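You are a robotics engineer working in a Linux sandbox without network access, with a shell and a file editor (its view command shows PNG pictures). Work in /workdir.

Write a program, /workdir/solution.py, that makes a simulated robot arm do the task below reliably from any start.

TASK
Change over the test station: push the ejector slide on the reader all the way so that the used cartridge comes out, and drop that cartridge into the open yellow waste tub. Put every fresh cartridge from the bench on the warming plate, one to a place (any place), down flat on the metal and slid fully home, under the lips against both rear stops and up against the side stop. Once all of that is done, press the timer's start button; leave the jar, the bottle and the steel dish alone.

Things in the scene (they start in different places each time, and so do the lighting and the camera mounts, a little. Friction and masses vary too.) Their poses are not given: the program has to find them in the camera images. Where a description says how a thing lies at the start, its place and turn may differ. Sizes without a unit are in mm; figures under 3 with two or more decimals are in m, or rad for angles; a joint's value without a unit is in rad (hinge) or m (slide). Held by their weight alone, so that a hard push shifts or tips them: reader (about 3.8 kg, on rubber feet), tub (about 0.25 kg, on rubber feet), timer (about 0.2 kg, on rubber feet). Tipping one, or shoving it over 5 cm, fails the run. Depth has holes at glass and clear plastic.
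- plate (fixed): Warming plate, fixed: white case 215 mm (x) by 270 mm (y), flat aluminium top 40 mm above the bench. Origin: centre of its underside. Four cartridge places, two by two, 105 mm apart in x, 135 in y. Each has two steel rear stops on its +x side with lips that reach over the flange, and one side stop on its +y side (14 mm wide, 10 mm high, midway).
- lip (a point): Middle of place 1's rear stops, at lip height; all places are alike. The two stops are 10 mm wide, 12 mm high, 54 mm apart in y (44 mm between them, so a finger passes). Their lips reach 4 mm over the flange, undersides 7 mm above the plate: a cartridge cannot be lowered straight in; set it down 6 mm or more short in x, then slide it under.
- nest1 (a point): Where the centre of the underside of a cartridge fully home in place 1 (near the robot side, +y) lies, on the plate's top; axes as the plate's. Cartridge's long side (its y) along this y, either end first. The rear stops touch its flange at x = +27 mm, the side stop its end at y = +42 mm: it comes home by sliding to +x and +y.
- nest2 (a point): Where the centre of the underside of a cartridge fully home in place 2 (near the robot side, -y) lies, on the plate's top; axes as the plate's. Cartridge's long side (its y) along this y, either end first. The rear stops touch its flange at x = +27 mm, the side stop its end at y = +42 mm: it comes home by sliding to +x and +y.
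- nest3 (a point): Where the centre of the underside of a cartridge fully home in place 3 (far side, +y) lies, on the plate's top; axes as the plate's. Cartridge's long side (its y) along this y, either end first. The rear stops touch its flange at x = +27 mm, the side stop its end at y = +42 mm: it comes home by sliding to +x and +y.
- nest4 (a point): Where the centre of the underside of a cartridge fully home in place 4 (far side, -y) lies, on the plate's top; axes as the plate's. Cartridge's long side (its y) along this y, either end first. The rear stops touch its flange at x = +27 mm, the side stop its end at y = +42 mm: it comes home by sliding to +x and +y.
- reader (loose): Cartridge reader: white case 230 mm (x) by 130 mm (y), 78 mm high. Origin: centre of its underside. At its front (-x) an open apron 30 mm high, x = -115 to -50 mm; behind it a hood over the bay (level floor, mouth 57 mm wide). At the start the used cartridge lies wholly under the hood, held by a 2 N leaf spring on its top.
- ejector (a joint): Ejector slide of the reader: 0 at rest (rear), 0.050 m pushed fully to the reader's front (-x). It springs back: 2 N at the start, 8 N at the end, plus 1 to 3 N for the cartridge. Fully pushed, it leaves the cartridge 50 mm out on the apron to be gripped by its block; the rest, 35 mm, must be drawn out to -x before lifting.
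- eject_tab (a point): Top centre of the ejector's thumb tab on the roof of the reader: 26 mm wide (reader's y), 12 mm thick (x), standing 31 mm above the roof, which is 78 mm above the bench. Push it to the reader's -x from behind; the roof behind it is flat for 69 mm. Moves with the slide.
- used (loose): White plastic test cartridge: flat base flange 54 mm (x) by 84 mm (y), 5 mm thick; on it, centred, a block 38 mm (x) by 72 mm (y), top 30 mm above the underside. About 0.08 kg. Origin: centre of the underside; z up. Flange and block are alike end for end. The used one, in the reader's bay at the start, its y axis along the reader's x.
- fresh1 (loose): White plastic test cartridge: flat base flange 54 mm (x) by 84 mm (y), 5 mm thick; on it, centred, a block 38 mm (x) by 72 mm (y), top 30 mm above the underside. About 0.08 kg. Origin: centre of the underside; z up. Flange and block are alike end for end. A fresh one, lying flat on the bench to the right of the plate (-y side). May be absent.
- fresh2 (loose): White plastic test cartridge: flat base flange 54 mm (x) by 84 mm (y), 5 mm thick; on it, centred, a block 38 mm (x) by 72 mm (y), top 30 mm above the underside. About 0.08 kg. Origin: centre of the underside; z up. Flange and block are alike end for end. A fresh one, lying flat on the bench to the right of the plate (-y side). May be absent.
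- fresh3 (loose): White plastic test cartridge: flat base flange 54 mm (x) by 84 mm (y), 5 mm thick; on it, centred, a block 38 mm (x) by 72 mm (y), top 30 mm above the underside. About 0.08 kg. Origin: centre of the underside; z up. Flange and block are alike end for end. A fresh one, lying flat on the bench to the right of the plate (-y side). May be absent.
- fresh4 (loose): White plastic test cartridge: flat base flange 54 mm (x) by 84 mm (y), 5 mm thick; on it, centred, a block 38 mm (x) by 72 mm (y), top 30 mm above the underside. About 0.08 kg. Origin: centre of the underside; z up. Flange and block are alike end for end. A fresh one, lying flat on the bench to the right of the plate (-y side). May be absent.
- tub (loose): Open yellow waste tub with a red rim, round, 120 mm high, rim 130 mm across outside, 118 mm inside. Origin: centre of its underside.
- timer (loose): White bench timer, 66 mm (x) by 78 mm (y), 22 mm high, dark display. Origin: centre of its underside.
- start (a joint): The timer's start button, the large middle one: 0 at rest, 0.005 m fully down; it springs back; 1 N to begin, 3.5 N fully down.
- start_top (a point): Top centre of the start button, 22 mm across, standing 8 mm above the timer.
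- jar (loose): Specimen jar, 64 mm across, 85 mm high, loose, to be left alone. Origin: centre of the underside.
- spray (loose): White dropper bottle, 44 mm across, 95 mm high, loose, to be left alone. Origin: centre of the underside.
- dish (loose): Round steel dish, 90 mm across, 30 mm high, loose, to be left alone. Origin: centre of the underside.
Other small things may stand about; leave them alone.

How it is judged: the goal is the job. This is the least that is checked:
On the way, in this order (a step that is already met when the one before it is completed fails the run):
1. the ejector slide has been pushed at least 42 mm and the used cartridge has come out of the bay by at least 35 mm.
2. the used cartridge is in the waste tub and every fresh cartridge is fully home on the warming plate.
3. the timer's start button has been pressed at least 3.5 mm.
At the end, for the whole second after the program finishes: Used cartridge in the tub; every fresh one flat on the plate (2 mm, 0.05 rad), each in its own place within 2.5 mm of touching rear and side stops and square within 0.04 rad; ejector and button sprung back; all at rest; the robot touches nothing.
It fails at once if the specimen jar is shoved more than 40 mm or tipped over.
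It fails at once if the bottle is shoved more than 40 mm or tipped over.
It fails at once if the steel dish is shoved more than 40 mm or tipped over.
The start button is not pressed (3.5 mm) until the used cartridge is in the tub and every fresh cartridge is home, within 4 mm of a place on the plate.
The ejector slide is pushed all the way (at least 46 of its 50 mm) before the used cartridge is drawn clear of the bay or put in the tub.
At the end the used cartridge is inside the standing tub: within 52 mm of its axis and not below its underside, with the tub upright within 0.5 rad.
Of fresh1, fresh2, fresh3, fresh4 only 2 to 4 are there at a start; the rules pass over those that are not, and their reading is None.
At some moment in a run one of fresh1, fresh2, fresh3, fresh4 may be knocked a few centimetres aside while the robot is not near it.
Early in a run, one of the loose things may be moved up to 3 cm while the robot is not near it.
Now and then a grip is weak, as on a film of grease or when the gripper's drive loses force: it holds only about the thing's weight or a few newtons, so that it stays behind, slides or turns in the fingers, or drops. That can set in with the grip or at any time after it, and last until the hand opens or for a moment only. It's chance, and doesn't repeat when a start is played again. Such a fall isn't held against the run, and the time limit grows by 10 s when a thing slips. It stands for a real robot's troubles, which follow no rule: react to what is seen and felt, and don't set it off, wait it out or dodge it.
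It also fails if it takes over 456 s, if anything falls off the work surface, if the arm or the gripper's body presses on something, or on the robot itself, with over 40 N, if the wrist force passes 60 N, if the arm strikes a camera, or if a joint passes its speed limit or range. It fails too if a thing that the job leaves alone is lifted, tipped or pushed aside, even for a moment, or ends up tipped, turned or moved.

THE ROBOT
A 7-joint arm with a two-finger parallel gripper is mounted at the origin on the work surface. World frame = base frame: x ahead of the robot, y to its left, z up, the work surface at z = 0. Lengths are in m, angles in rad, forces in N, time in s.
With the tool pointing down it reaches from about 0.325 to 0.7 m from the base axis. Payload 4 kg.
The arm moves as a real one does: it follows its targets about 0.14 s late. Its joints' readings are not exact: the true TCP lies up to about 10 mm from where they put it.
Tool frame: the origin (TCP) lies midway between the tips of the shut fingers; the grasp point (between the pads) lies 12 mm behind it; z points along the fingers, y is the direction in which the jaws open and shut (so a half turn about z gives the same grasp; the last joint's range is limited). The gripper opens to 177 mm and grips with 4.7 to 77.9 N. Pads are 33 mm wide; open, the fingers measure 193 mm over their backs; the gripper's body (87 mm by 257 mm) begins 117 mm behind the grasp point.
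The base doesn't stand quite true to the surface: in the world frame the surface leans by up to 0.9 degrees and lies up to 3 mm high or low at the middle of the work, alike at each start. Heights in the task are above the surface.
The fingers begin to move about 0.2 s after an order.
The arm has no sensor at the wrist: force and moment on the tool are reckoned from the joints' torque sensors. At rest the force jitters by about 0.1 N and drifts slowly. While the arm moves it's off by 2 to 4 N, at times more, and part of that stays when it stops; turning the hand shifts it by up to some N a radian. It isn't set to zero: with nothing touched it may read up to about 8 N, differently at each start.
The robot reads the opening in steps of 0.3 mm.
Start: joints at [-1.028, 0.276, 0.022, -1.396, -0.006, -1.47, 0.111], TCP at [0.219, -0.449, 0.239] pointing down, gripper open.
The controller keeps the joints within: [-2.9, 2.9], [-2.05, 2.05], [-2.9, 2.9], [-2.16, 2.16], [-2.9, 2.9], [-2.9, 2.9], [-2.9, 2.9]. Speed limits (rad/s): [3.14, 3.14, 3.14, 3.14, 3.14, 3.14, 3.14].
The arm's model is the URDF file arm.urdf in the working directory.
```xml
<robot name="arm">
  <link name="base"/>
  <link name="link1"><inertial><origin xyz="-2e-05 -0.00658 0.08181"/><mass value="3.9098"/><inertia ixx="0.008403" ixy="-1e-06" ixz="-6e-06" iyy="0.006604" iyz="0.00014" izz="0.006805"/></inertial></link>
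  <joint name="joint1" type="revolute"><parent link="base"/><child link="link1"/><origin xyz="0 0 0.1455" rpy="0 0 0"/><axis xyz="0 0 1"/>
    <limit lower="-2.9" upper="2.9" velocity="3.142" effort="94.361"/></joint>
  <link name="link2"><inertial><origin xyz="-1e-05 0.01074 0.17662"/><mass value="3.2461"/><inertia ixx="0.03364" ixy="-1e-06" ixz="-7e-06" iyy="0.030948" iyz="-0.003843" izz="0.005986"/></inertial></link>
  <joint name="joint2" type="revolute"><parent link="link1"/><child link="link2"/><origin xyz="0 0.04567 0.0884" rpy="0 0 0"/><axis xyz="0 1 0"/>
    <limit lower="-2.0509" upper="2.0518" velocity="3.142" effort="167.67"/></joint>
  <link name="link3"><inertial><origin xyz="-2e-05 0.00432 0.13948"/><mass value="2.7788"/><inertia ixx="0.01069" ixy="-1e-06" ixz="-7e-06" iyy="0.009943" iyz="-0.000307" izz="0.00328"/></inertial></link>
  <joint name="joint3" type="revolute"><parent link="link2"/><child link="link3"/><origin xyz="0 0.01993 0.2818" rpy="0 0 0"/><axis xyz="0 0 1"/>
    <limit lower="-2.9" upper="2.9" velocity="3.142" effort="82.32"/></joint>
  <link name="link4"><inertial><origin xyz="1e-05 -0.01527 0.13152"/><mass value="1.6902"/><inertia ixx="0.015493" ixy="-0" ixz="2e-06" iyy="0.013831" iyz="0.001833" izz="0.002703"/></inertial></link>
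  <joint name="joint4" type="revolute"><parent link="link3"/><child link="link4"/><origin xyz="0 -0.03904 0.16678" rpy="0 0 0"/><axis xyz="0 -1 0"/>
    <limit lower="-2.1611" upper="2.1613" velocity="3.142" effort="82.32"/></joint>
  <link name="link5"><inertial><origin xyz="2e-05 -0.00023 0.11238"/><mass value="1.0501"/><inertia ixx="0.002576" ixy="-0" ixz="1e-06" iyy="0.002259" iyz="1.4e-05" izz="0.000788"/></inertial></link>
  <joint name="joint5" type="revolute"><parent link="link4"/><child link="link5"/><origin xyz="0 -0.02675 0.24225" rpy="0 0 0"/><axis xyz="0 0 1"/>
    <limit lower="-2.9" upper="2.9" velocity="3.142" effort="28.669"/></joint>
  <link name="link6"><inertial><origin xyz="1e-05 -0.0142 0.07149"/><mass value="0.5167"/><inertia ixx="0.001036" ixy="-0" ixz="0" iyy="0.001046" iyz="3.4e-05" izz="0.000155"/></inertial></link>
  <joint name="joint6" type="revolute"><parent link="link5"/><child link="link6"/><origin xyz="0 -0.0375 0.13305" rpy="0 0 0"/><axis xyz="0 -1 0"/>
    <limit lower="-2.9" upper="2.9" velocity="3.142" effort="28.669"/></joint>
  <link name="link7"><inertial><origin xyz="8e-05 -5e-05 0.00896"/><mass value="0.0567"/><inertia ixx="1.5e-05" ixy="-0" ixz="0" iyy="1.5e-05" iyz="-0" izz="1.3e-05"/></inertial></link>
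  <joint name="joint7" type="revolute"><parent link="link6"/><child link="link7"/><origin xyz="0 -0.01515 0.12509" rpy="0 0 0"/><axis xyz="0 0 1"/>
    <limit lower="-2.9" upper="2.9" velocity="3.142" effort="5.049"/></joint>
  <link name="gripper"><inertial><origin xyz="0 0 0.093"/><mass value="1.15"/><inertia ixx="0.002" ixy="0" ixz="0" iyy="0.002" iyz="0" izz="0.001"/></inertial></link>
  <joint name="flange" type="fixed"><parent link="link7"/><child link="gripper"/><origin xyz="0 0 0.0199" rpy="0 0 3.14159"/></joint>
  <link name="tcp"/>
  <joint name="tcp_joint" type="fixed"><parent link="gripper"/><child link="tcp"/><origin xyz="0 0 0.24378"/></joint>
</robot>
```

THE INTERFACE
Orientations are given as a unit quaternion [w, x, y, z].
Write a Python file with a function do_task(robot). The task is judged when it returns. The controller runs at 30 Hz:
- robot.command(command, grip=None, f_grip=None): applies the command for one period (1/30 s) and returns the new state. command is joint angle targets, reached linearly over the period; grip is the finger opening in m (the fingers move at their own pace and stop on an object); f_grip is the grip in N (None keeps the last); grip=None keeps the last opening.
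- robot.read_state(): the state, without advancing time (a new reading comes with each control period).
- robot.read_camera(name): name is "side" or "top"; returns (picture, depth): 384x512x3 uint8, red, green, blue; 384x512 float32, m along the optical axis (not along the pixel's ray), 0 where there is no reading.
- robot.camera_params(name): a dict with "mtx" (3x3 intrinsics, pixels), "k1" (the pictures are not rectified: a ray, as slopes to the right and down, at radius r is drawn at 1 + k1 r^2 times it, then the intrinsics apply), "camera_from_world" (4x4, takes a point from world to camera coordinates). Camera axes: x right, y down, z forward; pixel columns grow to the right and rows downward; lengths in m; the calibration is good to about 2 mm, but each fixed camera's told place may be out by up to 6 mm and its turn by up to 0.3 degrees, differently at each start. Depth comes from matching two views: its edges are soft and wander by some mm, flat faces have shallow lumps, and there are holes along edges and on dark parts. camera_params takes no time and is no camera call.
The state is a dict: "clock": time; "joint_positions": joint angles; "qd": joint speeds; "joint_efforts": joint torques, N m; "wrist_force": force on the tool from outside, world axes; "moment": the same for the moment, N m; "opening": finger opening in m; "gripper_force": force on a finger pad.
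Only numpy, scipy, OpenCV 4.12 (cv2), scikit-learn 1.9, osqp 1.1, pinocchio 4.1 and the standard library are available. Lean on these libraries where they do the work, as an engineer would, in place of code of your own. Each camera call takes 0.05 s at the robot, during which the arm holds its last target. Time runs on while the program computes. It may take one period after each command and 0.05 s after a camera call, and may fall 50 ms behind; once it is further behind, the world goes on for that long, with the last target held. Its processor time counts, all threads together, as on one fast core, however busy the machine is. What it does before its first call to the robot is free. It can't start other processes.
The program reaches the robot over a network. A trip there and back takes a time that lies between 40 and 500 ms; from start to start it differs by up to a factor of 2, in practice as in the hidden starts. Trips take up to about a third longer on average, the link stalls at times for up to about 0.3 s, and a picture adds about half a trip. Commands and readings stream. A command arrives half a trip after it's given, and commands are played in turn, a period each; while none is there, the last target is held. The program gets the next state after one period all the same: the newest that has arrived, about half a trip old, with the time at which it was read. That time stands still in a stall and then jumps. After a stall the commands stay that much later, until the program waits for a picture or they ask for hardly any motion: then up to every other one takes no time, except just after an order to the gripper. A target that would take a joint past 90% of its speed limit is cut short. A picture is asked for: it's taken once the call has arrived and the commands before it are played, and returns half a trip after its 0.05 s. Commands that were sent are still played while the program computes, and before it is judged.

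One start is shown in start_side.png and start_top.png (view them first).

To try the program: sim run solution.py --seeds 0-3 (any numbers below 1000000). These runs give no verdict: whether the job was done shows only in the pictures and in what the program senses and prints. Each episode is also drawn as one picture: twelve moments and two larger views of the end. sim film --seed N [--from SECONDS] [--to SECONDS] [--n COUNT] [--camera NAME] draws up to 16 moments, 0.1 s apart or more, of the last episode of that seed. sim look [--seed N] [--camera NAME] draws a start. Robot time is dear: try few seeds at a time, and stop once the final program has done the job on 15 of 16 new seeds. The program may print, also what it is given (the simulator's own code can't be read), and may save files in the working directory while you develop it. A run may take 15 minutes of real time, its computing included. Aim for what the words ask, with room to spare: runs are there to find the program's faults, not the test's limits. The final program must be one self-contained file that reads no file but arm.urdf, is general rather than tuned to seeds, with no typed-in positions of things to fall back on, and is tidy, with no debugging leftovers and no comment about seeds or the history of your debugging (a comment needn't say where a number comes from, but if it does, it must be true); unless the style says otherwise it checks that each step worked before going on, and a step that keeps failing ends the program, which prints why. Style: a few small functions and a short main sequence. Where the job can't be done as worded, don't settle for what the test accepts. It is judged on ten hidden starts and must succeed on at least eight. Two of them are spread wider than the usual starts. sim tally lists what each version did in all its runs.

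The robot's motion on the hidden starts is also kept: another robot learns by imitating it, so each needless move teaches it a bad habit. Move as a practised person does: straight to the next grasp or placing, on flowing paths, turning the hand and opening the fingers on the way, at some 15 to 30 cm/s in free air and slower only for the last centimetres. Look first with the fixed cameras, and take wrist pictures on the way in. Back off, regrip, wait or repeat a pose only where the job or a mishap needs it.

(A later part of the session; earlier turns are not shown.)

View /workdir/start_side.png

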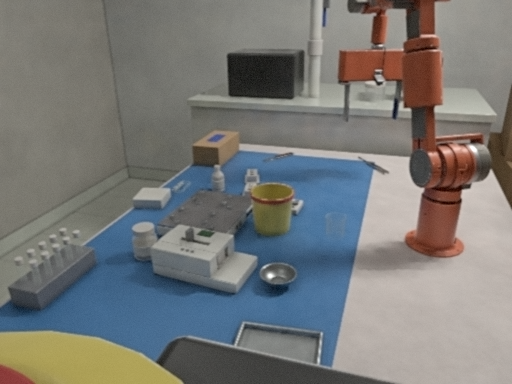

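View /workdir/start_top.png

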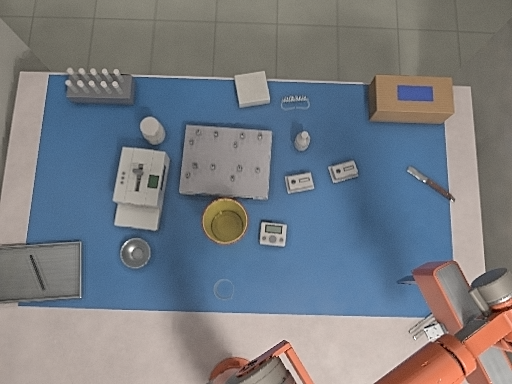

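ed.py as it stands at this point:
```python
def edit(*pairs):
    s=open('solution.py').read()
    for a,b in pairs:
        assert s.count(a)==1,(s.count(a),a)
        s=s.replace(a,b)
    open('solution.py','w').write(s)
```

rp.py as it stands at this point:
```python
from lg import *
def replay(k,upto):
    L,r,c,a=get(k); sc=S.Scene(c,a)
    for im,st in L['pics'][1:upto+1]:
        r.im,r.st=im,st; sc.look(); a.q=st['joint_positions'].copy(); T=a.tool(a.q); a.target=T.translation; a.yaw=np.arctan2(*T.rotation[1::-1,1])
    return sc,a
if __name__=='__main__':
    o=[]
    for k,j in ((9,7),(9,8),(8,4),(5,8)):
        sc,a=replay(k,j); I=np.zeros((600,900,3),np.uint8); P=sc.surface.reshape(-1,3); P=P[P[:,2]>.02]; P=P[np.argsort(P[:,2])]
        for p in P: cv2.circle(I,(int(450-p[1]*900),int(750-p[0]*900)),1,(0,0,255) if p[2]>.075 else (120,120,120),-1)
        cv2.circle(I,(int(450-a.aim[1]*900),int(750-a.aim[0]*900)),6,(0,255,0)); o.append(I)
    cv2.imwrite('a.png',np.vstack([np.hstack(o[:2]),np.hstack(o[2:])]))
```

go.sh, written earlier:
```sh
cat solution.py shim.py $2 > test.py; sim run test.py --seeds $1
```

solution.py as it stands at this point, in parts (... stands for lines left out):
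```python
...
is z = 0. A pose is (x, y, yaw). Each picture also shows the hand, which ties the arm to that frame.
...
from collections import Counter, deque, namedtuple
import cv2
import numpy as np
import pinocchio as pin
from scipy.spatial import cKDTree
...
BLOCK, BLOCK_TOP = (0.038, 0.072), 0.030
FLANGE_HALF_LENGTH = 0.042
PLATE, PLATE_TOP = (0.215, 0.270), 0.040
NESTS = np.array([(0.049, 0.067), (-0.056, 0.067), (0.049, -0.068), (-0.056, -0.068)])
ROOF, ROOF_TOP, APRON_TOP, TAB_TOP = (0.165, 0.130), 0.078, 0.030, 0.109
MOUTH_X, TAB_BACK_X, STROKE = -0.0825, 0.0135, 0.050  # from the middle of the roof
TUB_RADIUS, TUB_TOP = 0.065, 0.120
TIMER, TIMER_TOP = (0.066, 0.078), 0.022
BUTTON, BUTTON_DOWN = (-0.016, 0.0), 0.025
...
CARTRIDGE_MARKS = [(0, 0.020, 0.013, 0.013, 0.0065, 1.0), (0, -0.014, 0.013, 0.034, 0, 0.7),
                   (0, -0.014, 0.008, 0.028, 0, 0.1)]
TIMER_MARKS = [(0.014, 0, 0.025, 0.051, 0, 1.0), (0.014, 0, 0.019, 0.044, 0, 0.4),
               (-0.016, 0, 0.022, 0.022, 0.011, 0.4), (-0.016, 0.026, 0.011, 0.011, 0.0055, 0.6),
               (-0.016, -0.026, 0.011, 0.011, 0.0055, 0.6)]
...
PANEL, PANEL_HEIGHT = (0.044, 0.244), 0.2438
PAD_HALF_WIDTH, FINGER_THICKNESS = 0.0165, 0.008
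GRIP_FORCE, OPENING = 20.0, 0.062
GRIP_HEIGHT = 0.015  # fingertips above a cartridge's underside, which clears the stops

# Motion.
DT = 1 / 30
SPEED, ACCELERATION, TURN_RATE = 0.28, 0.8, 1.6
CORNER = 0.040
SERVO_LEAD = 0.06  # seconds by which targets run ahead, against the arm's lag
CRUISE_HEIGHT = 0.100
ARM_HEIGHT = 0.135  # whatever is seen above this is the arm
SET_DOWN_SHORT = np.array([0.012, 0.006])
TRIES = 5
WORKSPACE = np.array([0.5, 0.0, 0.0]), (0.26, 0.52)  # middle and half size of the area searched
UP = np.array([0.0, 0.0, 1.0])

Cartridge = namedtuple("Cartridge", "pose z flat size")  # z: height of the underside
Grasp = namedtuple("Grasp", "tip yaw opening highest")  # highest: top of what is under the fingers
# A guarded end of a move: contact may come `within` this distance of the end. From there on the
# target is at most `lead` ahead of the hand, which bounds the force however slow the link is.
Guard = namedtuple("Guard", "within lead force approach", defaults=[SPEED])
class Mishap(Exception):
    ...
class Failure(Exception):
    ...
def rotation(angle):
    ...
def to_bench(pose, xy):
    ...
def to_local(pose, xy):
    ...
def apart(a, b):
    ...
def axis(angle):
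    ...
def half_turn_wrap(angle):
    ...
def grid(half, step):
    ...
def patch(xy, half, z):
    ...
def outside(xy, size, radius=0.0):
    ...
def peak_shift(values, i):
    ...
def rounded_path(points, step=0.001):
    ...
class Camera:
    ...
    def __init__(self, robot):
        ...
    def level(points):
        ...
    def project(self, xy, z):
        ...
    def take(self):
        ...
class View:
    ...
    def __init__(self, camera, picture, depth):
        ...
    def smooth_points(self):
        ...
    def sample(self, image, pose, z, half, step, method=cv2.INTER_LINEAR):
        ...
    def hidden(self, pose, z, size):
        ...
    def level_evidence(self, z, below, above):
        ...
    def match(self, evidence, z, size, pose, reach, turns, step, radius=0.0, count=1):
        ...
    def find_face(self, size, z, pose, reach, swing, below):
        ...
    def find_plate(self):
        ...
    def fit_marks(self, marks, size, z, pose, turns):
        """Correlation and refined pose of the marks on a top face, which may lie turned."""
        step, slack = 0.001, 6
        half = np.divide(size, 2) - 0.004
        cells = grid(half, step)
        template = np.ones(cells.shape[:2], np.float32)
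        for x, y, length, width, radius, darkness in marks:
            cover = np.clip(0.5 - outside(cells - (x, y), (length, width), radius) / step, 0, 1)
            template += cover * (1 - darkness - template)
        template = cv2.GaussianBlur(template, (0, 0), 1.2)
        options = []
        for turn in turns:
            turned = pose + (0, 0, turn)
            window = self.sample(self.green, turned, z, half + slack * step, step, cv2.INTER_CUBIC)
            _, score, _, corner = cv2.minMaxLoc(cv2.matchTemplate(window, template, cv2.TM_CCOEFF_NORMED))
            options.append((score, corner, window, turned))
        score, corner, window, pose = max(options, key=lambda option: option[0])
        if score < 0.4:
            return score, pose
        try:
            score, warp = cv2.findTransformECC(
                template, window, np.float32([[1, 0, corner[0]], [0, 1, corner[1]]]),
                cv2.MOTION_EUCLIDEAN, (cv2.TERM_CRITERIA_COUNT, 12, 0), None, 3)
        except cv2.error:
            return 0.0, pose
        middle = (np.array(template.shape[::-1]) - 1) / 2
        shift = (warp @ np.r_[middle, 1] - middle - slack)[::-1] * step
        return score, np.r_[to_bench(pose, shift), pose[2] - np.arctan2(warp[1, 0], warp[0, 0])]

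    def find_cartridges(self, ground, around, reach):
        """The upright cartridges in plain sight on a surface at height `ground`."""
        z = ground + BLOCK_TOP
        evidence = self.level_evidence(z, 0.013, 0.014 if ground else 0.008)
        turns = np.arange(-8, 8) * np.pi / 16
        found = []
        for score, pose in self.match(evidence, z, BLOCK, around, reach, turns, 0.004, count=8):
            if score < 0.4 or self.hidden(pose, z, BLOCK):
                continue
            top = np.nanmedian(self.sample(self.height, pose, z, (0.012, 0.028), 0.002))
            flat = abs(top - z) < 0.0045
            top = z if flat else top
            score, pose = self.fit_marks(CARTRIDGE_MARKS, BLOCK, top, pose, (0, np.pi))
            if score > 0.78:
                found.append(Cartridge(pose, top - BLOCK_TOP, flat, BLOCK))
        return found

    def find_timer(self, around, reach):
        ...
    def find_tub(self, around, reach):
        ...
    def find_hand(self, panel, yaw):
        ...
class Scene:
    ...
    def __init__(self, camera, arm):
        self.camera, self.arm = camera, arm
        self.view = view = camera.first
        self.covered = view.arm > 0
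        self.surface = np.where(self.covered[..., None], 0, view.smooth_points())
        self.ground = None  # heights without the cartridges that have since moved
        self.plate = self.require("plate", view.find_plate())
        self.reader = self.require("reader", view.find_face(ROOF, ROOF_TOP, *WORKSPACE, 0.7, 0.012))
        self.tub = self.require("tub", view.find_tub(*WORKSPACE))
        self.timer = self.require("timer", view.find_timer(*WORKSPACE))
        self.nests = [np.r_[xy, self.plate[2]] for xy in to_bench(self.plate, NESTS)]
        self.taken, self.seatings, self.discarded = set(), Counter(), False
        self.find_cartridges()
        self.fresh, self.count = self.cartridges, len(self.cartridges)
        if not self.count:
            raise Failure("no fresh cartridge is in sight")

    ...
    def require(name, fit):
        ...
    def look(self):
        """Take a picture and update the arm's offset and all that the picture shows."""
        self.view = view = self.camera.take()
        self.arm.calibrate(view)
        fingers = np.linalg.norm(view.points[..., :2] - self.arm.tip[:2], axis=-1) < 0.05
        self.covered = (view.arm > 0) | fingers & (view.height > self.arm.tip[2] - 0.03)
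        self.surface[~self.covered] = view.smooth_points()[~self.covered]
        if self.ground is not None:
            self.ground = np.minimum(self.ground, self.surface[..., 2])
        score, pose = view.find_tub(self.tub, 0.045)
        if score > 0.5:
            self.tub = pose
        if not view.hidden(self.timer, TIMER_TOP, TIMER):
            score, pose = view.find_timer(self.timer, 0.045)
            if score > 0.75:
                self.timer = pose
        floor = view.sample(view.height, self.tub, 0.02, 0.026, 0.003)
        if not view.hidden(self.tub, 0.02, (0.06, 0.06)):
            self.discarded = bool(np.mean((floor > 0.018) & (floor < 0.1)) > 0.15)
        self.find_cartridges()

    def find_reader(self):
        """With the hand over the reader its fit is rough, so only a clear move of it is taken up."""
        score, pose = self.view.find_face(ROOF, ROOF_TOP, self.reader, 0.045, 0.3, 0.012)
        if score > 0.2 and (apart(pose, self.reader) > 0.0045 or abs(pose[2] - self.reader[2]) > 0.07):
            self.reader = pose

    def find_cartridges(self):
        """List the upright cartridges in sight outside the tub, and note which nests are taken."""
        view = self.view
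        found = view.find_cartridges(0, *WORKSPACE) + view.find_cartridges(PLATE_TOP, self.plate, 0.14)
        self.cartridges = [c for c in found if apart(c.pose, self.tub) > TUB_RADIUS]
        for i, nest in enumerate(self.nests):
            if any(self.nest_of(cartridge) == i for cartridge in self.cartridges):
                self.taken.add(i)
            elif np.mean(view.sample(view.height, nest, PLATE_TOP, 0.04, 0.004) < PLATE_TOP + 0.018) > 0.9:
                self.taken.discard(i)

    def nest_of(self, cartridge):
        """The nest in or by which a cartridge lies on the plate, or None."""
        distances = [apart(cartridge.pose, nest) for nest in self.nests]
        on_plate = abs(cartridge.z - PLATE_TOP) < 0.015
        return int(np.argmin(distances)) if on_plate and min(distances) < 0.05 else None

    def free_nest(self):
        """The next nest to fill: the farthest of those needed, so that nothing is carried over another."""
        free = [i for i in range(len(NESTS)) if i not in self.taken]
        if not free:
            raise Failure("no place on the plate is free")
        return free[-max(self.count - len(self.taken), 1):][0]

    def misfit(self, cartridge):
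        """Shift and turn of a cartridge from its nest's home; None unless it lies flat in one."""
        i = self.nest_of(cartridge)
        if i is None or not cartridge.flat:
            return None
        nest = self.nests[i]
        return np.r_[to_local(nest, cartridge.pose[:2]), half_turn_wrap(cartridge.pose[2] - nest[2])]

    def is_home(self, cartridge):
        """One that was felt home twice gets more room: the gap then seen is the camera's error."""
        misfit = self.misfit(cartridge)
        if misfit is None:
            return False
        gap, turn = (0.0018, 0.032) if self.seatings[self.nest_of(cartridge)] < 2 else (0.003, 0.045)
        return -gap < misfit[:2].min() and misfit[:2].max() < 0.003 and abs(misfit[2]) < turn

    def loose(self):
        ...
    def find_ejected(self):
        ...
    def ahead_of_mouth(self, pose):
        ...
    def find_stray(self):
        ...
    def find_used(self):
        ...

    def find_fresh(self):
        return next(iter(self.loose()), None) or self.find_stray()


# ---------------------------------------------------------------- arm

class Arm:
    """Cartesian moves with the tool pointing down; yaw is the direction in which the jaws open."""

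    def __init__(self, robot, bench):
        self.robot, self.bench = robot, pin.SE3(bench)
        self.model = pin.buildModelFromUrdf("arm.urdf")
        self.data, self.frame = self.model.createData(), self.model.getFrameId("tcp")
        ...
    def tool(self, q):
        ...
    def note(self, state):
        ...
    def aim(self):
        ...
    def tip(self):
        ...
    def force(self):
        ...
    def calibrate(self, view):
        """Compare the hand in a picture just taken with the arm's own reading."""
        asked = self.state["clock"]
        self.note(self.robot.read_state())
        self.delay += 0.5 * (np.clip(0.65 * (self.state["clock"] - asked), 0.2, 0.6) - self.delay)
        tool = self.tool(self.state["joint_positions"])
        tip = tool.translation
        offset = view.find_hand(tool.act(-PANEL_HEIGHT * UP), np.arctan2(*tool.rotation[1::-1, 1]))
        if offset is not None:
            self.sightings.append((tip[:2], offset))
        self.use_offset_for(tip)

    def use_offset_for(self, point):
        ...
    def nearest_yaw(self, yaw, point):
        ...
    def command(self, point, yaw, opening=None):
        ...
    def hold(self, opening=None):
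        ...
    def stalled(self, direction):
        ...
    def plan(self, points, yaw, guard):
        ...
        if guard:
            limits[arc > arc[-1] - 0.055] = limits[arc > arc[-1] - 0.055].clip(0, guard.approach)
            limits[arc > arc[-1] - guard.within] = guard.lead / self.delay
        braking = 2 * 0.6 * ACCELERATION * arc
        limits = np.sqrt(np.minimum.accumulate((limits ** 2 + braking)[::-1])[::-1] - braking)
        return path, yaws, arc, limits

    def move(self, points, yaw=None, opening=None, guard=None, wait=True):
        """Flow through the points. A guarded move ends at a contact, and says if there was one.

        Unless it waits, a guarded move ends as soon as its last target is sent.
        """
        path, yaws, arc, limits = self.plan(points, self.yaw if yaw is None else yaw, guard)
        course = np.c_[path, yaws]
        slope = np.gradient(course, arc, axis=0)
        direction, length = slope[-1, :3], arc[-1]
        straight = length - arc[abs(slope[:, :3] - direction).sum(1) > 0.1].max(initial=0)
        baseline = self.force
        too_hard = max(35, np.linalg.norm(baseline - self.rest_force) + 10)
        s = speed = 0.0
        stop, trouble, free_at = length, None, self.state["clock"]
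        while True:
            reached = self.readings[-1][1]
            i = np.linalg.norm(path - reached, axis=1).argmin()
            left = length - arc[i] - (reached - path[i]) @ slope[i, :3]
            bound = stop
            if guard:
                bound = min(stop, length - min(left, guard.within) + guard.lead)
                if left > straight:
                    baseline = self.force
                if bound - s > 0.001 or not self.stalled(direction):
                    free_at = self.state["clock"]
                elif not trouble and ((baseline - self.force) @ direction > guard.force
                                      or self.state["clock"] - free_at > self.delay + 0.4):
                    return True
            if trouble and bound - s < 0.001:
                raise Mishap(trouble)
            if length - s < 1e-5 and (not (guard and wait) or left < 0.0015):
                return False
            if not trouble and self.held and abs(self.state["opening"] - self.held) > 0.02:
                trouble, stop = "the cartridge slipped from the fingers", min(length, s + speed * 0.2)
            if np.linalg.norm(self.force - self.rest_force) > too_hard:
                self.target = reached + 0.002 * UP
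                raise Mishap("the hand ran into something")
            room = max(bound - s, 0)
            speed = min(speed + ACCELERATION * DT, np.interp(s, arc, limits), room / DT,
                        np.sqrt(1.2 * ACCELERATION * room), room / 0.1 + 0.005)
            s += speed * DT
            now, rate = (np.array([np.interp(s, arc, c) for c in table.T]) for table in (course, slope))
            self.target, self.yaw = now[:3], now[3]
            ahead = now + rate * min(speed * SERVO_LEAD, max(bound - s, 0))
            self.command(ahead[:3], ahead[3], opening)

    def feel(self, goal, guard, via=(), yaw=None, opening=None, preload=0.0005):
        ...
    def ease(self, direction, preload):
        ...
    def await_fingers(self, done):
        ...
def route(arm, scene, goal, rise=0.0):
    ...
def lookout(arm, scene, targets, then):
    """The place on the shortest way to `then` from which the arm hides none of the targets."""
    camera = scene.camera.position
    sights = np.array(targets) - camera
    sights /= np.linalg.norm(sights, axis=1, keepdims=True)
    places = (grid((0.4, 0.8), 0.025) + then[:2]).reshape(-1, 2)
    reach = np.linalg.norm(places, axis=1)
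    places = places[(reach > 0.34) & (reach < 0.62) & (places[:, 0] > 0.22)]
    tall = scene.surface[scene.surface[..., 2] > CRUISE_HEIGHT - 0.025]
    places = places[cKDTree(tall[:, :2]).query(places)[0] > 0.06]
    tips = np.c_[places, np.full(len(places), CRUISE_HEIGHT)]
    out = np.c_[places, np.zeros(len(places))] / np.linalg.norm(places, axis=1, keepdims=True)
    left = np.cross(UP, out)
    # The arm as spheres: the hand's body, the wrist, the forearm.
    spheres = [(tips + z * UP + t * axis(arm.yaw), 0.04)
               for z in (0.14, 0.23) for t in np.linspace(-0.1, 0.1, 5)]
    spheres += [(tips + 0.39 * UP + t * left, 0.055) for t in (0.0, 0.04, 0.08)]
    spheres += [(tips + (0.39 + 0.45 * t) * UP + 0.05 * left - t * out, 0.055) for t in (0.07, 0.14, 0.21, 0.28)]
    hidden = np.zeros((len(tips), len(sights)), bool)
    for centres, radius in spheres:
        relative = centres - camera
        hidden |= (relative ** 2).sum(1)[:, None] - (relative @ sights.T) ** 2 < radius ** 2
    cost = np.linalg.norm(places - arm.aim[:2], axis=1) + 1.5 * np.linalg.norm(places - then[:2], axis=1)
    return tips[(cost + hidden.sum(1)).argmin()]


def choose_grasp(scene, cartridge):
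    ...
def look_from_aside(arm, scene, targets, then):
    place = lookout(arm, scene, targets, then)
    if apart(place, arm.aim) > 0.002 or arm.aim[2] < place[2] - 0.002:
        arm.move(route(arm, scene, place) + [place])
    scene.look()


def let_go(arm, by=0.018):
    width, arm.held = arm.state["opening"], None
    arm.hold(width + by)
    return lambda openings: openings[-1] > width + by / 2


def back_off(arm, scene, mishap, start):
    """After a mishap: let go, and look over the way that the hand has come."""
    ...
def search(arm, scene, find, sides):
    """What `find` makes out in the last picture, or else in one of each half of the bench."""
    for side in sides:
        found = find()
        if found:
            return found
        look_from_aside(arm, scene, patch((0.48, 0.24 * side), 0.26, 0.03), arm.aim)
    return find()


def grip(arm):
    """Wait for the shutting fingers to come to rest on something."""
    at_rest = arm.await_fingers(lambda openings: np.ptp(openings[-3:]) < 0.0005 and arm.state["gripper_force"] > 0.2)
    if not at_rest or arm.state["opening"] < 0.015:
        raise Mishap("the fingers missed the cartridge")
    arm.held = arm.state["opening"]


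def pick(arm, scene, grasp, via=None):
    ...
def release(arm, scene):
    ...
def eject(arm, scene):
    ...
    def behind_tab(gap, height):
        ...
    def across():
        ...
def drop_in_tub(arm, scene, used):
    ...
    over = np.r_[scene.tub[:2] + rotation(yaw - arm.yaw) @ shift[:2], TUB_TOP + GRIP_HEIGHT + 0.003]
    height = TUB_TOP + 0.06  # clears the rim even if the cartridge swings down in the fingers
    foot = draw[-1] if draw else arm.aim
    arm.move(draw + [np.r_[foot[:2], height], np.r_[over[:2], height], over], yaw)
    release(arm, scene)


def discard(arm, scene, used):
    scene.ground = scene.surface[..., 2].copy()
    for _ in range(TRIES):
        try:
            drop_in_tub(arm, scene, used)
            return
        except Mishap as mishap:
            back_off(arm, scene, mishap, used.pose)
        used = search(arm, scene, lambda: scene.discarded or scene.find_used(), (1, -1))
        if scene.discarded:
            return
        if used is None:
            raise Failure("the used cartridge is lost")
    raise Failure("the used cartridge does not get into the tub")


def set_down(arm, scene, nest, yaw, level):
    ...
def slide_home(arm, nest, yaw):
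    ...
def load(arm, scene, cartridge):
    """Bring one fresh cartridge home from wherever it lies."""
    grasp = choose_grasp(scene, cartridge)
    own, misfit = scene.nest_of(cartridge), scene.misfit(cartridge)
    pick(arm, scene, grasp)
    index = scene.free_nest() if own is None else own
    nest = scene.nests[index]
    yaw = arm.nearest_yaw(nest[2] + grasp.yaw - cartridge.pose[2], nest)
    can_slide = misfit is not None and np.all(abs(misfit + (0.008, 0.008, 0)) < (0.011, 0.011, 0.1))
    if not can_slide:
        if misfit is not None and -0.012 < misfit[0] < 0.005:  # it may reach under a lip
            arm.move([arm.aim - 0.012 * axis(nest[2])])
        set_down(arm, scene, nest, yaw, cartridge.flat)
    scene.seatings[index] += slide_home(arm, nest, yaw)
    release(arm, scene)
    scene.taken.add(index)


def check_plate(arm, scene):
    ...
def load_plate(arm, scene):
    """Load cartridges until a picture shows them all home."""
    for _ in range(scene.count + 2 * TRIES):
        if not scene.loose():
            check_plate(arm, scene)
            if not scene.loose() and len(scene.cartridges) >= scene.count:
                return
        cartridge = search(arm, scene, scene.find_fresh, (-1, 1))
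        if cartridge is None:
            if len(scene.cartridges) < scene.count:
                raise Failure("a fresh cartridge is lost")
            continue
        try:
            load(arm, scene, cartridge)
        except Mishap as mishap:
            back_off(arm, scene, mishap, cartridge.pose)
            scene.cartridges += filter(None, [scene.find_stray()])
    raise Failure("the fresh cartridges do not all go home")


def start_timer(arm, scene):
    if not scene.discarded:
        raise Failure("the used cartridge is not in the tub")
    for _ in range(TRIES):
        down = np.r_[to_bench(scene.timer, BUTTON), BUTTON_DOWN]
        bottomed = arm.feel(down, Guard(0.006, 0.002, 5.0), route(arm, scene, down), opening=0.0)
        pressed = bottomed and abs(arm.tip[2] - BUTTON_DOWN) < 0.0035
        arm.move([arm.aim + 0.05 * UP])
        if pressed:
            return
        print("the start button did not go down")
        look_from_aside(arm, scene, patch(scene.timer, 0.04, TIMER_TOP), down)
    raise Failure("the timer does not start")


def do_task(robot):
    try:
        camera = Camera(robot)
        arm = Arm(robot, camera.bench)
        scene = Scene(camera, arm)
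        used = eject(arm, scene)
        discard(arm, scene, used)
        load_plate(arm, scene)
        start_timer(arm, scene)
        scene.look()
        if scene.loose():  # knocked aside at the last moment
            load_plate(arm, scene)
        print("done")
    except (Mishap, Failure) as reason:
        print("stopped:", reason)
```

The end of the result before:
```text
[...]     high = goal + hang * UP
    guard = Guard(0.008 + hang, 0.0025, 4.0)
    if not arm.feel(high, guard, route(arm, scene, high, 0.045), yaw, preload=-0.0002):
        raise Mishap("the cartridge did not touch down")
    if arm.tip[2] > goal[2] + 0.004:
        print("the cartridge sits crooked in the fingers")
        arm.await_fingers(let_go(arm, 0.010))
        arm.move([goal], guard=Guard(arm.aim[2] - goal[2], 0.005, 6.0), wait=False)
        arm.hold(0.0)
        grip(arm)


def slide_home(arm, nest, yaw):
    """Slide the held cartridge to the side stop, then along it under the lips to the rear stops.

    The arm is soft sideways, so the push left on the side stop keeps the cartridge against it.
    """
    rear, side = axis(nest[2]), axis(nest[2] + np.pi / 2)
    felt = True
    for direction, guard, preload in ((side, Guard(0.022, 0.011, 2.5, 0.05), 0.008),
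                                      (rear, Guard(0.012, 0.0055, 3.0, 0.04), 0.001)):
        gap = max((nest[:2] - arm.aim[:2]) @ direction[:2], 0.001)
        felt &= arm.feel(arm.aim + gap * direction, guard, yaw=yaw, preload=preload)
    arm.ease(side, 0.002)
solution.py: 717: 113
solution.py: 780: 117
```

```bash
cd /workdir; python - <<'E'
from ed import edit
s=open('solution.py').read()
cut=lambda a,b: s[s.index(a):s.index(b)]
edit(
("class Arm:",'''class Course:
    """A rounded path with the hand turning along its level part, and the speed limits on it."""

    def __init__(self, points, first_yaw, last_yaw, guard, delay):
        path, arc = rounded_path(points)
        level = np.r_[0, np.cumsum(np.linalg.norm(np.diff(path[:, :2], axis=0), axis=1) + 1e-7)]
        u = level / level[-1]
        self.poses = np.c_[path, first_yaw + (last_yaw - first_yaw) * u * u * (3 - 2 * u)]
        self.slopes = np.gradient(self.poses, arc, axis=0)
        self.arc, self.length, self.direction = arc, arc[-1], self.slopes[-1, :3]
        bent = abs(self.slopes[:, :3] - self.direction).sum(1) > 0.1
        self.last_straight = self.length - arc[bent].max(initial=0)
        curvature = np.linalg.norm(np.gradient(self.slopes[:, :3], arc, axis=0), axis=1)
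        limits = np.sqrt(ACCELERATION / (curvature + 1e-6)).clip(0.01, SPEED)
        if guard:
            near, guarded = arc > self.length - 0.055, arc > self.length - guard.within
            limits[near] = limits[near].clip(0, guard.approach)
            limits[guarded] = guard.lead / delay
        limits = np.minimum(limits, TURN_RATE / (abs(self.slopes[:, 3]) + 1e-6))
        braking = 2 * BRAKING * arc
        self.limits = np.sqrt(np.minimum.accumulate((limits ** 2 + braking)[::-1])[::-1] - braking)

    def at(self, s):
        return np.array([np.interp(s, self.arc, column) for column in self.poses.T])

    def left(self, point):
        """How much of the path lies ahead of a point near it."""
        i = np.linalg.norm(self.poses[:, :3] - point, axis=1).argmin()
        return self.length - self.arc[i] - (point - self.poses[i, :3]) @ self.slopes[i, :3]

    def next_speed(self, s, speed, room):
        """The speed for the next period, such that the target stops within `room`."""
        return min(speed + ACCELERATION * DT, np.interp(s, self.arc, self.limits),
                   np.sqrt(2 * BRAKING * room), room / 0.1 + 0.005, room / DT)

    def target(self, s, lead):
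        """The pose to send at s, `lead` farther along the tangent."""
        return self.at(s) + lead * self.slopes[min(np.searchsorted(self.arc, s), len(self.arc) - 1)]


class Arm:'''),
("SPEED, ACCELERATION, TURN_RATE = 0.28, 0.8, 1.6","SPEED, ACCELERATION, BRAKING, TURN_RATE = 0.28, 0.8, 0.48, 1.6"),
(cut("    def plan(","    def feel("),'''    def move(self, points, yaw=None, opening=None, guard=None, wait=True):
        """Flow through the points. A guarded move ends at a contact, and says if there was one.

        Unless it waits, a guarded move ends as soon as its last target is sent.
        """
        course = Course([self.target] + [point - self.offset for point in points],
                        self.yaw, self.yaw if yaw is None else yaw, guard, self.delay)
        baseline = self.force
        too_hard = max(35, np.linalg.norm(baseline - self.rest_force) + 10)
        began = free_at = self.state["clock"]
        s, speed, stop, slipped = 0.0, 0.0, course.length, False
        while True:
            now, reached = self.readings[-1][:2]
            left = course.left(reached)
            bound = min(stop, course.length - min(left, guard.within) + guard.lead) if guard else stop
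            room = max(bound - s, 0)
            if slipped and room < 0.001:
                raise Mishap("the cartridge slipped from the fingers")
            if guard:
                if left > course.last_straight:
                    baseline = self.force
                if room > 0.001 or now < began + self.delay + 0.2 or not self.stalled(course.direction):
                    free_at = now
                elif (baseline - self.force) @ course.direction > guard.force or now > free_at + self.delay + 0.4:
                    return True
            if course.length - s < 1e-5 and (not (guard and wait) or left < 0.0015):
                return False
            if np.linalg.norm(self.force - self.rest_force) > too_hard:
                self.target = reached + 0.002 * UP
                raise Mishap("the hand ran into something")
            if not slipped and self.held and abs(self.state["opening"] - self.held) > 0.02:
                slipped, stop = True, min(stop, s + speed ** 2 / (2 * BRAKING))
            speed = course.next_speed(s, speed, room)
            s += speed * DT
            *target, self.yaw = course.at(s)
            self.target = np.array(target)
            ahead = course.target(s, min(speed * SERVO_LEAD, max(bound - s, 0)))
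            self.command(ahead[:3], ahead[3], opening)

'''),
('''        self.delay += 0.5 * (np.clip(0.65 * (self.state["clock"] - asked), 0.2, 0.6) - self.delay)
''','''        if self.state["clock"] > asked:
            self.delay += 0.5 * (np.clip(0.65 * (self.state["clock"] - asked), 0.2, 0.6) - self.delay)
'''),
("range(45)","range(75)"),
('''        self.fresh, self.count = self.cartridges, len(self.cartridges)
        if not self.count:
            raise Failure("no fresh cartridge is in sight")
''','''        self.fresh, self.count = self.cartridges, len(self.cartridges)
        arm.calibrate(view)
'''),
("    def find_reader(self):",'''    def take_stock(self):
        """Count the fresh cartridges and note the bench's heights, before anything can fall."""
        self.fresh = max(self.cartridges, self.fresh, key=len)
        self.count, self.ground = len(self.fresh), self.surface[..., 2].copy()
        if not self.count:
            raise Failure("no fresh cartridge is in sight")

    def find_reader(self):'''),
("    scene.ground = scene.surface[..., 2].copy()\n",""),
("        discard(arm, scene, used)\n","        scene.take_stock()\n        discard(arm, scene, used)\n"),
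("  # heights without the cartridges that have since moved","  # lowest height seen at each pixel since stock was taken"),
("if apart(c.pose, self.tub) > TUB_RADIUS]","\n                           if apart(c.pose, self.tub) > TUB_RADIUS and (c.z > 0.01 or apart(c.pose, self.timer) > 0.04)]"),
("found \n","found\n"),
("if score > 0.78:","if score > 0.66:"),
("view.sample(view.height, nest, PLATE_TOP, 0.04, 0.004) < PLATE_TOP + 0.018) > 0.9","view.sample(view.height, nest, PLATE_TOP, 0.012, 0.003) < PLATE_TOP + 0.015) > 0.9"),
(cut("    def free_nest","    def misfit"),'''    def free_nest(self):
        """The next nest to fill: the farthest of those needed, so that nothing is carried over another."""
        def crowded(i):
            return any(np.all(abs(to_local(self.nests[i], c.pose[:2])) < (0.08, 0.11))
                       for c in self.cartridges if c.z > 0.02 and apart(c.pose, self.arm.aim) > 0.03)

        free = [i for i in range(len(NESTS)) if i not in self.taken]
        free = [i for i in free if not crowded(i)] or free
        if not free:
            raise Failure("no place on the plate is free")
        return free[-max(self.count - len(self.taken), 1):][0]

'''),
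("(floor < 0.1)) > 0.15)","(floor < 0.1)) > 0.22)"),
('''        if misfit is not None and -0.012 < misfit[0] < 0.005:  # it may reach under a lip
''','''        if misfit is not None and -0.010 < misfit[0] + FLANGE_HALF_LENGTH * abs(np.sin(misfit[2])) < 0.02:
'''),
("arm.aim - 0.012 * axis(nest[2])])","arm.aim - 0.012 * axis(nest[2])])  # out from under the lips"),
('''    at_rest = arm.await_fingers(lambda openings: np.ptp(openings[-3:]) < 0.0005 and arm.state["gripper_force"] > 0.2)
    if not at_rest or''','''    def at_rest(openings):
        return openings[-1] < 0.015 or np.ptp(openings[-3:]) < 0.0005 and arm.state["gripper_force"] > 0.2

    if not arm.await_fingers(at_rest) or'''),
("    spheres += [(tips + (0.39 + 0.45 * t) * UP + 0.05 * left - t * out, 0.055) for t in (0.07, 0.14, 0.21, 0.28)]","    spheres += [(tips + (0.39 + 0.45 * t) * UP + 0.05 * left - t * out, 0.055)\n                for t in (0.07, 0.14, 0.21, 0.28)]"),
)
E
cat > t6.py <<'E'
from rp import *
for k in (3,4,5,6,7,8,9,10,11,12,13,14,15):
    L,r,c,a=get(k); sc=S.Scene(c,a); o=[]
    for im,st in L['pics'][:16]:
        v=S.View(c,*im); f=v.sample(v.height,sc.tub,.02,.026,.003)
        if not v.hidden(sc.tub,.02,(.06,.06)): o.append(round(float(np.mean((f>.018)&(f<.1))),2))
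    print(k,sc.count,a.offset.round(4),o)
E
python t6.py; sh go.sh 10-13
```

```text
3 4 [ 0.0102  0.0034 -0.0005] [0.0, 0.0, 0.0, 0.0, 0.78, 0.76, 0.79]
4 2 [ 0.0032  0.0088 -0.0054] [0.0, 0.0, 0.0, 0.0, 0.74, 0.74, 0.75, 0.71, 0.74]
5 4 [0.0108 0.0034 0.0011] [0.0, 0.0, 0.0, 0.0, 0.75, 0.76, 0.75, 0.78, 0.76, 0.78, 0.74, 0.78]
6 4 [ 0.0074 -0.001   0.0008] [0.0, 0.0, 0.0, 0.0, 0.0, 0.0, 0.75, 0.78, 0.78, 0.76, 0.76]
7 3 [ 0.0014  0.0017 -0.0065] [0.0, 0.04, 0.11, 0.09, 0.07]
8 2 [ 0.0035  0.0043 -0.0016] [0.0, 0.0, 0.0, 0.0, 0.0, 0.0, 0.0]
9 3 [0.0051 0.0014 0.0015] [0.0, 0.0, 0.0, 0.0, 0.0, 0.0, 0.92, 0.96, 0.95, 0.95, 0.98, 0.96, 0.97]
10 3 [ 0.0014  0.0017 -0.0065] [0.0, 0.09, 0.08, 0.1, 0.07, 0.07, 0.1]
11 3 [0.0051 0.0014 0.0015] [0.0, 0.0, 0.0, 0.0, 0.0, 0.0]
12 2 [ 0.0035  0.0043 -0.0016] [0.0, 0.0, 0.0, 0.0, 0.0, 0.0, 0.0, 0.89, 0.92, 0.91, 0.91, 0.89]
13 2 [ 0.0061 -0.0012 -0.0012] [0.0, 0.0, 0.0, 0.0, 0.0, 0.0, 0.92, 0.91]
14 3 [0.0051 0.0014 0.0015] [0.0, 0.0, 0.0, 0.0, 0.0, 0.0, 0.93, 0.94, 0.95, 0.96]
15 3 [ 0.0056  0.0005 -0.0038] [0.0, 0.0, 0.0, 0.0, 0.0, 0.72, 0.74, 0.75, 0.73, 0.73, 0.76, 0.72]
seed 10: ran (72.92 s, 1.02 s of it while the program computed)
  peaks (forces smoothed over 0.04 s; joint_speed as a share of its limit): {'wrist_N': 17.99, 'joint_speed': 0.67}
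  printed:
    0.6 n 4 plate [644.1 -22.4 -74.5] reader [617.4 293.6  31.5] tub [410.6 -77.4   0. ] timer [ 431.3  151.9 -254.4]
    8.6  ejected ('[-9.2  0.8]', np.float64(0.0))
    31.2    {0} T [ 593.2 -391.5    0. ] [ 505.3 -366.5    0. ] N0[ -0.1  -0.3 -11.6]
    36.3  feel from 31.4 False past 6.8 [ 0.  -0.1 -6.8] dF [ 1.2 -0.7  2. ] op 38.1
    36.3 the cartridge did not touch down
    38.6    {0, 1} T [ 505.5 -366.5    0. ] [ 593.2 -391.4    0. ] N0[-0.1 -0.3 -7.9] N1[-7.2 -6.7 -1.8]
    49.5    {0, 1} T N1[ 0.3 -0.4 -8. ] N0[ -0.1  -0.3 -12. ]
    59.6    {0, 1, 2} T N2[  0.1   0.2 -16.9] N1[ 0.2 -0.4 -7.5] N0[ -0.1  -0.3 -12.9]
    68.5    {0, 1, 2, 3} T N2[  0.1   0.2 -14.6] N0[ -0.1  -0.4 -11.3] N1[ 0.2 -0.3  7. ] N3[ 0.5  0.  -8.7]
    71.3    {0, 1, 2, 3} T N2[  0.1   0.3 -12.3] N1[ 0.2 -0.2  4. ] N3[  0.6  -0.  -10.9] N0[ -0.1  -0.4 -11.6]
    71.4 done
    71.4 log 19
seed 11: ran (61.93 s, 0.94 s of it while the program computed)
  peaks (forces smoothed over 0.04 s; joint_speed as a share of its limit): {'wrist_N': 18.0, 'joint_speed': 0.3}
  printed:
    0.5 n 4 plate [593.  -25.7 -93.1] reader [ 519.3  282.4 -208.7] tub [403.4 -65.6   0. ] timer [420.4  95.4 137.2]
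    8.1  ejected ('[-10.2  -0.7]', np.float64(0.0))
    29.4    {0} T N0[  0.2   0.1 -14.2]
    40.1    {0, 1} T N1[  0.    0.1 -10.2] N0[ 0.   0.1 -7. ]
    49.7  look [ 485.1 -401.3   15. ] 0.43 None
    49.7    {0, 1, 2} T N0[-0.   0.2 -4.8] N2[  0.    0.3 -11.3] N1[  0.    0.1 -10.3]
    57.6    {0, 1, 2, 3} T N1[-0.   0.1 -7. ] N3[  0.4   0.5 -28.1] N2[-0.1  0.5 -9.6] N0[  0.2   0.1 -13.7]
    60.4    {0, 1, 2, 3} T N0[  0.2   0.1 -14.3] N2[-0.1  0.5 -9.8] N3[  0.4   0.5 -27.8]
    60.4 done
    60.5 log 18
seed 12: ran (41.55 s, 0.78 s of it while the program computed)
  peaks (forces smoothed over 0.04 s; joint_speed as a share of its limit): {'wrist_N': 16.6, 'joint_speed': 0.42}
  printed:
    0.5 n 2 plate [655.9  67.5 -66.8] reader [ 621.2  313.5 -210.5] tub [424.3 110.9   0. ] timer [ 439.3  -29.4 -121.9]
    8.4  ejected ('[-6.6  2.6]', np.float64(0.0))
    29.1    {2} T N2[ 0.2  0.8 -5.4]
    37.0    {2, 3} T N3[0.1 0.9 5.8] N2[ 0.2  0.8 -5.5]
    40.0    {2, 3} T N2[ 0.2  0.8 -5.3]
    40.0 done
    40.1 log 17
seed 13: ran (40.18 s, 0.47 s of it while the program computed)
  peaks (forces smoothed over 0.04 s; joint_speed as a share of its limit): {'wrist_N': 19.61, 'joint_speed': 0.28}
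  printed:
    0.4 n 2 plate [606.3 -15.4 -47.9] reader [ 507.6  331.6 -265.2] tub [412.9 -71.8   0. ] timer [411.5  87.  124.1]
    8.2  ejected ('[-9.3 -1.1]', np.float64(0.0))
    28.5    {2} T N2[ 0.6 -0.2 -5.1]
    36.2    {2, 3} T N3[ 0.5 -0.2 -3.8] N2[ 0.6 -0.2 -4.2]
    38.7    {2, 3} T N2[ 0.6 -0.2 -5.6] N3[ 0.6 -0.1 -5.4]
    38.7 done
    38.7 log 16
seed 10 drawn, picture: /workdir/pics/film_30_10.png
seed 11 drawn, picture: /workdir/pics/film_30_11.png
seed 12 drawn, picture: /workdir/pics/film_30_12.png
seed 13 drawn, picture: /workdir/pics/film_30_13.png
4 run
```

```bash
cd /workdir; sed -i 's/(floor < 0.1)) > 0.22)/(floor < 0.1)) > 0.4)/' solution.py; cat > t7.py <<'E'
from rp import *
import inspect,textwrap
data=[]
for k in (3,4,5,6,12,13,14,15,16,17,18,19):
    L,r,c,a=get(k); sc=S.Scene(c,a); data.append((sc,[S.View(c,*p[0]) for p in L['pics'][-2:]]))
src=textwrap.dedent(inspect.getsource(S.View.fit_marks))
for g,it,mg in ((3,12,.004),(9,20,.004),(15,20,.004),(21,30,.004),(9,20,.006),(9,20,.002)):
    exec(src.replace("12, 0), None, 3)",f"{it}, 0), None, {g})").replace("- 0.004",f"- {mg}"),S.__dict__); S.View.fit_marks=S.fit_marks
    m=[]
    for sc,vs in data:
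        for v in vs: m+=[sc.misfit(x) for x in v.find_cartridges(.04,sc.plate,.14) if sc.misfit(x) is not None]
    m=np.array(m)*1e3; print(g,mg,len(m),m.mean(0).round(2),m.std(0).round(2),m.min(0).round(1),m.max(0).round(1))
sc,vs=data[10]; o=[np.hstack([vs[0].sample(vs[0].green,n,.07,(.04,.055),.00025,2)[::-1,::-1] for n in sc.nests])]
cv2.imwrite('a.png',np.clip(o[0],0,255).astype(np.uint8))
E
python t7.py
```

View /workdir/a.png

```text
3 0.004 66 [ 0.01  0.1  -5.12] [0.42 0.4  9.31] [ -0.8  -0.7 -28.1] [ 0.8  0.9 18.6]
9 0.004 66 [ 0.    0.08 -4.92] [0.42 0.4  8.74] [ -0.9  -0.7 -25.8] [ 0.7  0.8 14.8]
15 0.004 66 [-0.    0.01 -4.01] [0.43 0.41 9.22] [ -0.9  -0.7 -29.5] [ 0.7  0.8 14.8]
21 0.004 66 [ 0.01 -0.03 -1.79] [ 0.43  0.44 11.63] [ -1.   -0.8 -36.1] [ 0.7  0.9 28.2]
9 0.006 66 [ 0.01  0.01 -5.26] [0.42 0.44 9.39] [ -0.8  -0.8 -28.1] [ 0.7  0.9 16.6]
9 0.002 66 [-0.11 -0.35 -4.22] [0.42 0.4  8.45] [ -0.8  -1.1 -20. ] [ 0.7  0.5 15.6]
```

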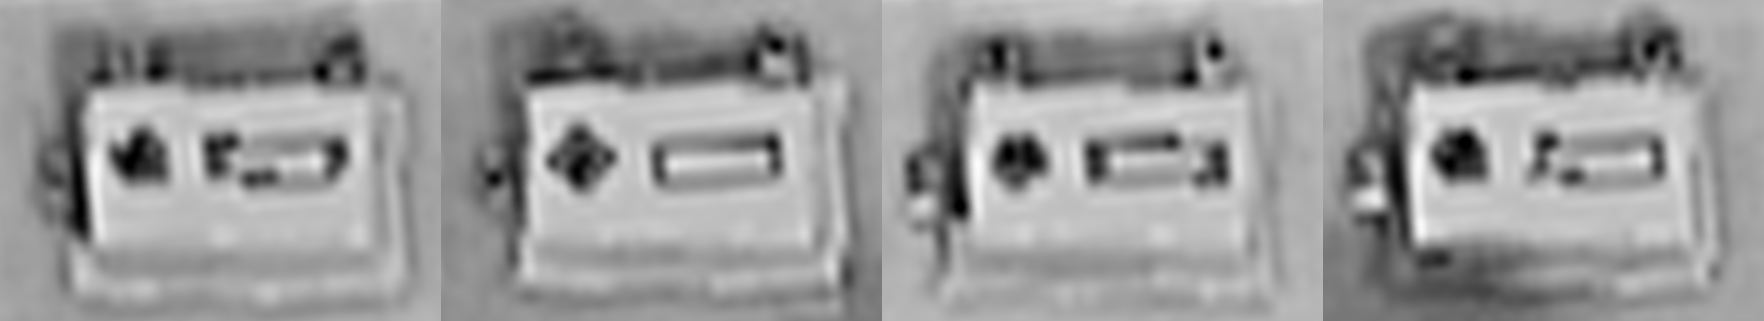

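```bash
cd /workdir; python - <<'E'
from ed import edit
edit(("12, 0), None, 3)","16, 0), None, 7)"),("(0.0018, 0.032)","(0.0018, 0.036)"),("(0.003, 0.045)","(0.0025, 0.045)"),
('''len(scene.cartridges) >= scene.count:
                return
''','''len(scene.cartridges) >= scene.count:
                worst = np.abs([scene.misfit(cartridge) for cartridge in scene.cartridges]).max(0)
                print(f"{len(scene.cartridges)} of {scene.count} cartridges seen home, "
                      f"within {1000 * worst[:2].max():.1f} mm and {worst[2]:.3f} rad")
                return
'''),
('''    for side in sides:
        found = find()
        if found:
            return found
        look_from_aside(arm, scene, patch((0.48, 0.24 * side), 0.26, 0.03), arm.aim)
''','''    middle, (half, _) = WORKSPACE
    for side in sides:
        found = find()
        if found:
            return found
        look_from_aside(arm, scene, patch(middle + (0, side * half, 0), half, BLOCK_TOP), arm.aim)
'''),
("np.array([0.5, 0.0, 0.0]), (0.26, 0.52)","np.array([0.49, 0.0, 0.0]), (0.26, 0.52)"),
('''        self.cartridges = [c for c in found
                           if apart(c.pose, self.tub) > TUB_RADIUS and (c.z > 0.01 or apart(c.pose, self.timer) > 0.04)]''',
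'''        self.cartridges = [c for c in found if apart(c.pose, self.tub) > TUB_RADIUS
                           and (c.z > 0.01 or apart(c.pose, self.timer) > 0.04)]'''),
('''                elif (baseline - self.force) @ course.direction > guard.force or now > free_at + self.delay + 0.4:
''','''                elif ((baseline - self.force) @ course.direction > guard.force
                      or now > free_at + self.delay + 0.4):
'''),
('''def let_go(arm, by=0.018):
''','''def let_go(arm, by=0.018):
    """Order the fingers open; returns the test of their having done so."""
'''),
('''def discard(arm, scene, used):
''','''def discard(arm, scene, used):
    """Get the used cartridge into the tub, finding it again if it slips."""
'''),
('''def start_timer(arm, scene):
''','''def start_timer(arm, scene):
    """Press the start button with shut fingers until it bottoms."""
'''),
('''        print("done")''','''        print("the station is changed over and the timer started")'''),
)
E
awk 'length>112{print FILENAME": "FNR": "length}' solution.py; sed -n 1,65p solution.py; sim run solution.py --seeds 100-103
```

```text
"""Change over the test station: eject and discard the used cartridge, load the warming plate,
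start the timer.

Positions are in the bench frame: the world as the top camera sees it, levelled so that the bench
is z = 0. A pose is (x, y, yaw). Each picture also shows the hand, which ties the arm to that frame.
"""
from collections import Counter, deque, namedtuple

import cv2
import numpy as np
import pinocchio as pin
from scipy.spatial import cKDTree

cv2.setNumThreads(1)

# Things: sizes, heights above the bench, and places in each thing's own frame.
BLOCK, BLOCK_TOP = (0.038, 0.072), 0.030
FLANGE_HALF_LENGTH = 0.042
PLATE, PLATE_TOP = (0.215, 0.270), 0.040
NESTS = np.array([(0.049, 0.067), (-0.056, 0.067), (0.049, -0.068), (-0.056, -0.068)])
ROOF, ROOF_TOP, APRON_TOP, TAB_TOP = (0.165, 0.130), 0.078, 0.030, 0.109
MOUTH_X, TAB_BACK_X, STROKE = -0.0825, 0.0135, 0.050  # from the middle of the roof
TUB_RADIUS, TUB_TOP = 0.065, 0.120
TIMER, TIMER_TOP = (0.066, 0.078), 0.022
BUTTON, BUTTON_DOWN = (-0.016, 0.0), 0.025
# Marks on top faces, drawn in turn: (x, y, size in x, size in y, corner radius, darkness).
CARTRIDGE_MARKS = [(0, 0.020, 0.013, 0.013, 0.0065, 1.0), (0, -0.014, 0.013, 0.034, 0, 0.7),
                   (0, -0.014, 0.008, 0.028, 0, 0.1)]
TIMER_MARKS = [(0.014, 0, 0.025, 0.051, 0, 1.0), (0.014, 0, 0.019, 0.044, 0, 0.4),
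               (-0.016, 0, 0.022, 0.022, 0.011, 0.4), (-0.016, 0.026, 0.011, 0.011, 0.0055, 0.6),
               (-0.016, -0.026, 0.011, 0.011, 0.0055, 0.6)]

# Hand: the grey panel on top of its body, and the fingers.
PANEL, PANEL_HEIGHT = (0.044, 0.244), 0.2438
PAD_HALF_WIDTH, FINGER_THICKNESS = 0.0165, 0.008
GRIP_FORCE, OPENING = 20.0, 0.062
GRIP_HEIGHT = 0.015  # fingertips above a cartridge's underside, which clears the stops

# Motion.
DT = 1 / 30
SPEED, ACCELERATION, BRAKING, TURN_RATE = 0.28, 0.8, 0.48, 1.6
CORNER = 0.040
SERVO_LEAD = 0.06  # seconds by which targets run ahead, against the arm's lag
CRUISE_HEIGHT = 0.100
ARM_HEIGHT = 0.135  # whatever is seen above this is the arm
SET_DOWN_SHORT = np.array([0.012, 0.006])
TRIES = 5
WORKSPACE = np.array([0.49, 0.0, 0.0]), (0.26, 0.52)  # middle and half size of the area searched
UP = np.array([0.0, 0.0, 1.0])

Cartridge = namedtuple("Cartridge", "pose z flat size")  # z: height of the underside
Grasp = namedtuple("Grasp", "tip yaw opening highest")  # highest: top of what is under the fingers
# A guarded end of a move: contact may come `within` this distance of the end. From there on the
# target is at most `lead` ahead of the hand, which bounds the force however slow the link is.
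Guard = namedtuple("Guard", "within lead force approach", defaults=[SPEED])


class Mishap(Exception):
    """A step went wrong and can be tried again after a fresh look."""


class Failure(Exception):
    """The job cannot go on."""


seed 100: ran (69.2 s, 0.53 s of it while the program computed)
  peaks (forces smoothed over 0.04 s; joint_speed as a share of its limit): {'wrist_N': 18.63, 'joint_speed': 0.67}
  printed:
    the cartridge slipped from the fingers
    the cartridge slipped from the fingers
    3 of 3 cartridges seen home, within 1.2 mm and 0.022 rad
    the station is changed over and the timer started
seed 101: ran (61.12 s, 0.72 s of it while the program computed)
  peaks (forces smoothed over 0.04 s; joint_speed as a share of its limit): {'wrist_N': 21.34, 'joint_speed': 0.44}
  printed:
    4 of 4 cartridges seen home, within 0.5 mm and 0.011 rad
    the station is changed over and the timer started
seed 102: ran (81.72 s, 1.0 s of it while the program computed)
  peaks (forces smoothed over 0.04 s; joint_speed as a share of its limit): {'wrist_N': 28.69, 'joint_speed': 0.42}
  printed:
    the cartridge slipped from the fingers
    the cartridge sits crooked in the fingers
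    4 of 4 cartridges seen home, within 0.7 mm and 0.009 rad
    the station is changed over and the timer started
seed 103: ran (47.94 s, 0.59 s of it while the program computed)
  peaks (forces smoothed over 0.04 s; joint_speed as a share of its limit): {'wrist_N': 33.15, 'joint_speed': 0.36}
  printed:
    a finger came down on something
    2 of 2 cartridges seen home, within 0.4 mm and 0.017 rad
    the station is changed over and the timer started
seed 100 drawn, picture: /workdir/pics/film_34_100.png
seed 101 drawn, picture: /workdir/pics/film_34_101.png
seed 102 drawn, picture: /workdir/pics/film_34_102.png
seed 103 drawn, picture: /workdir/pics/film_34_103.png
4 run
```

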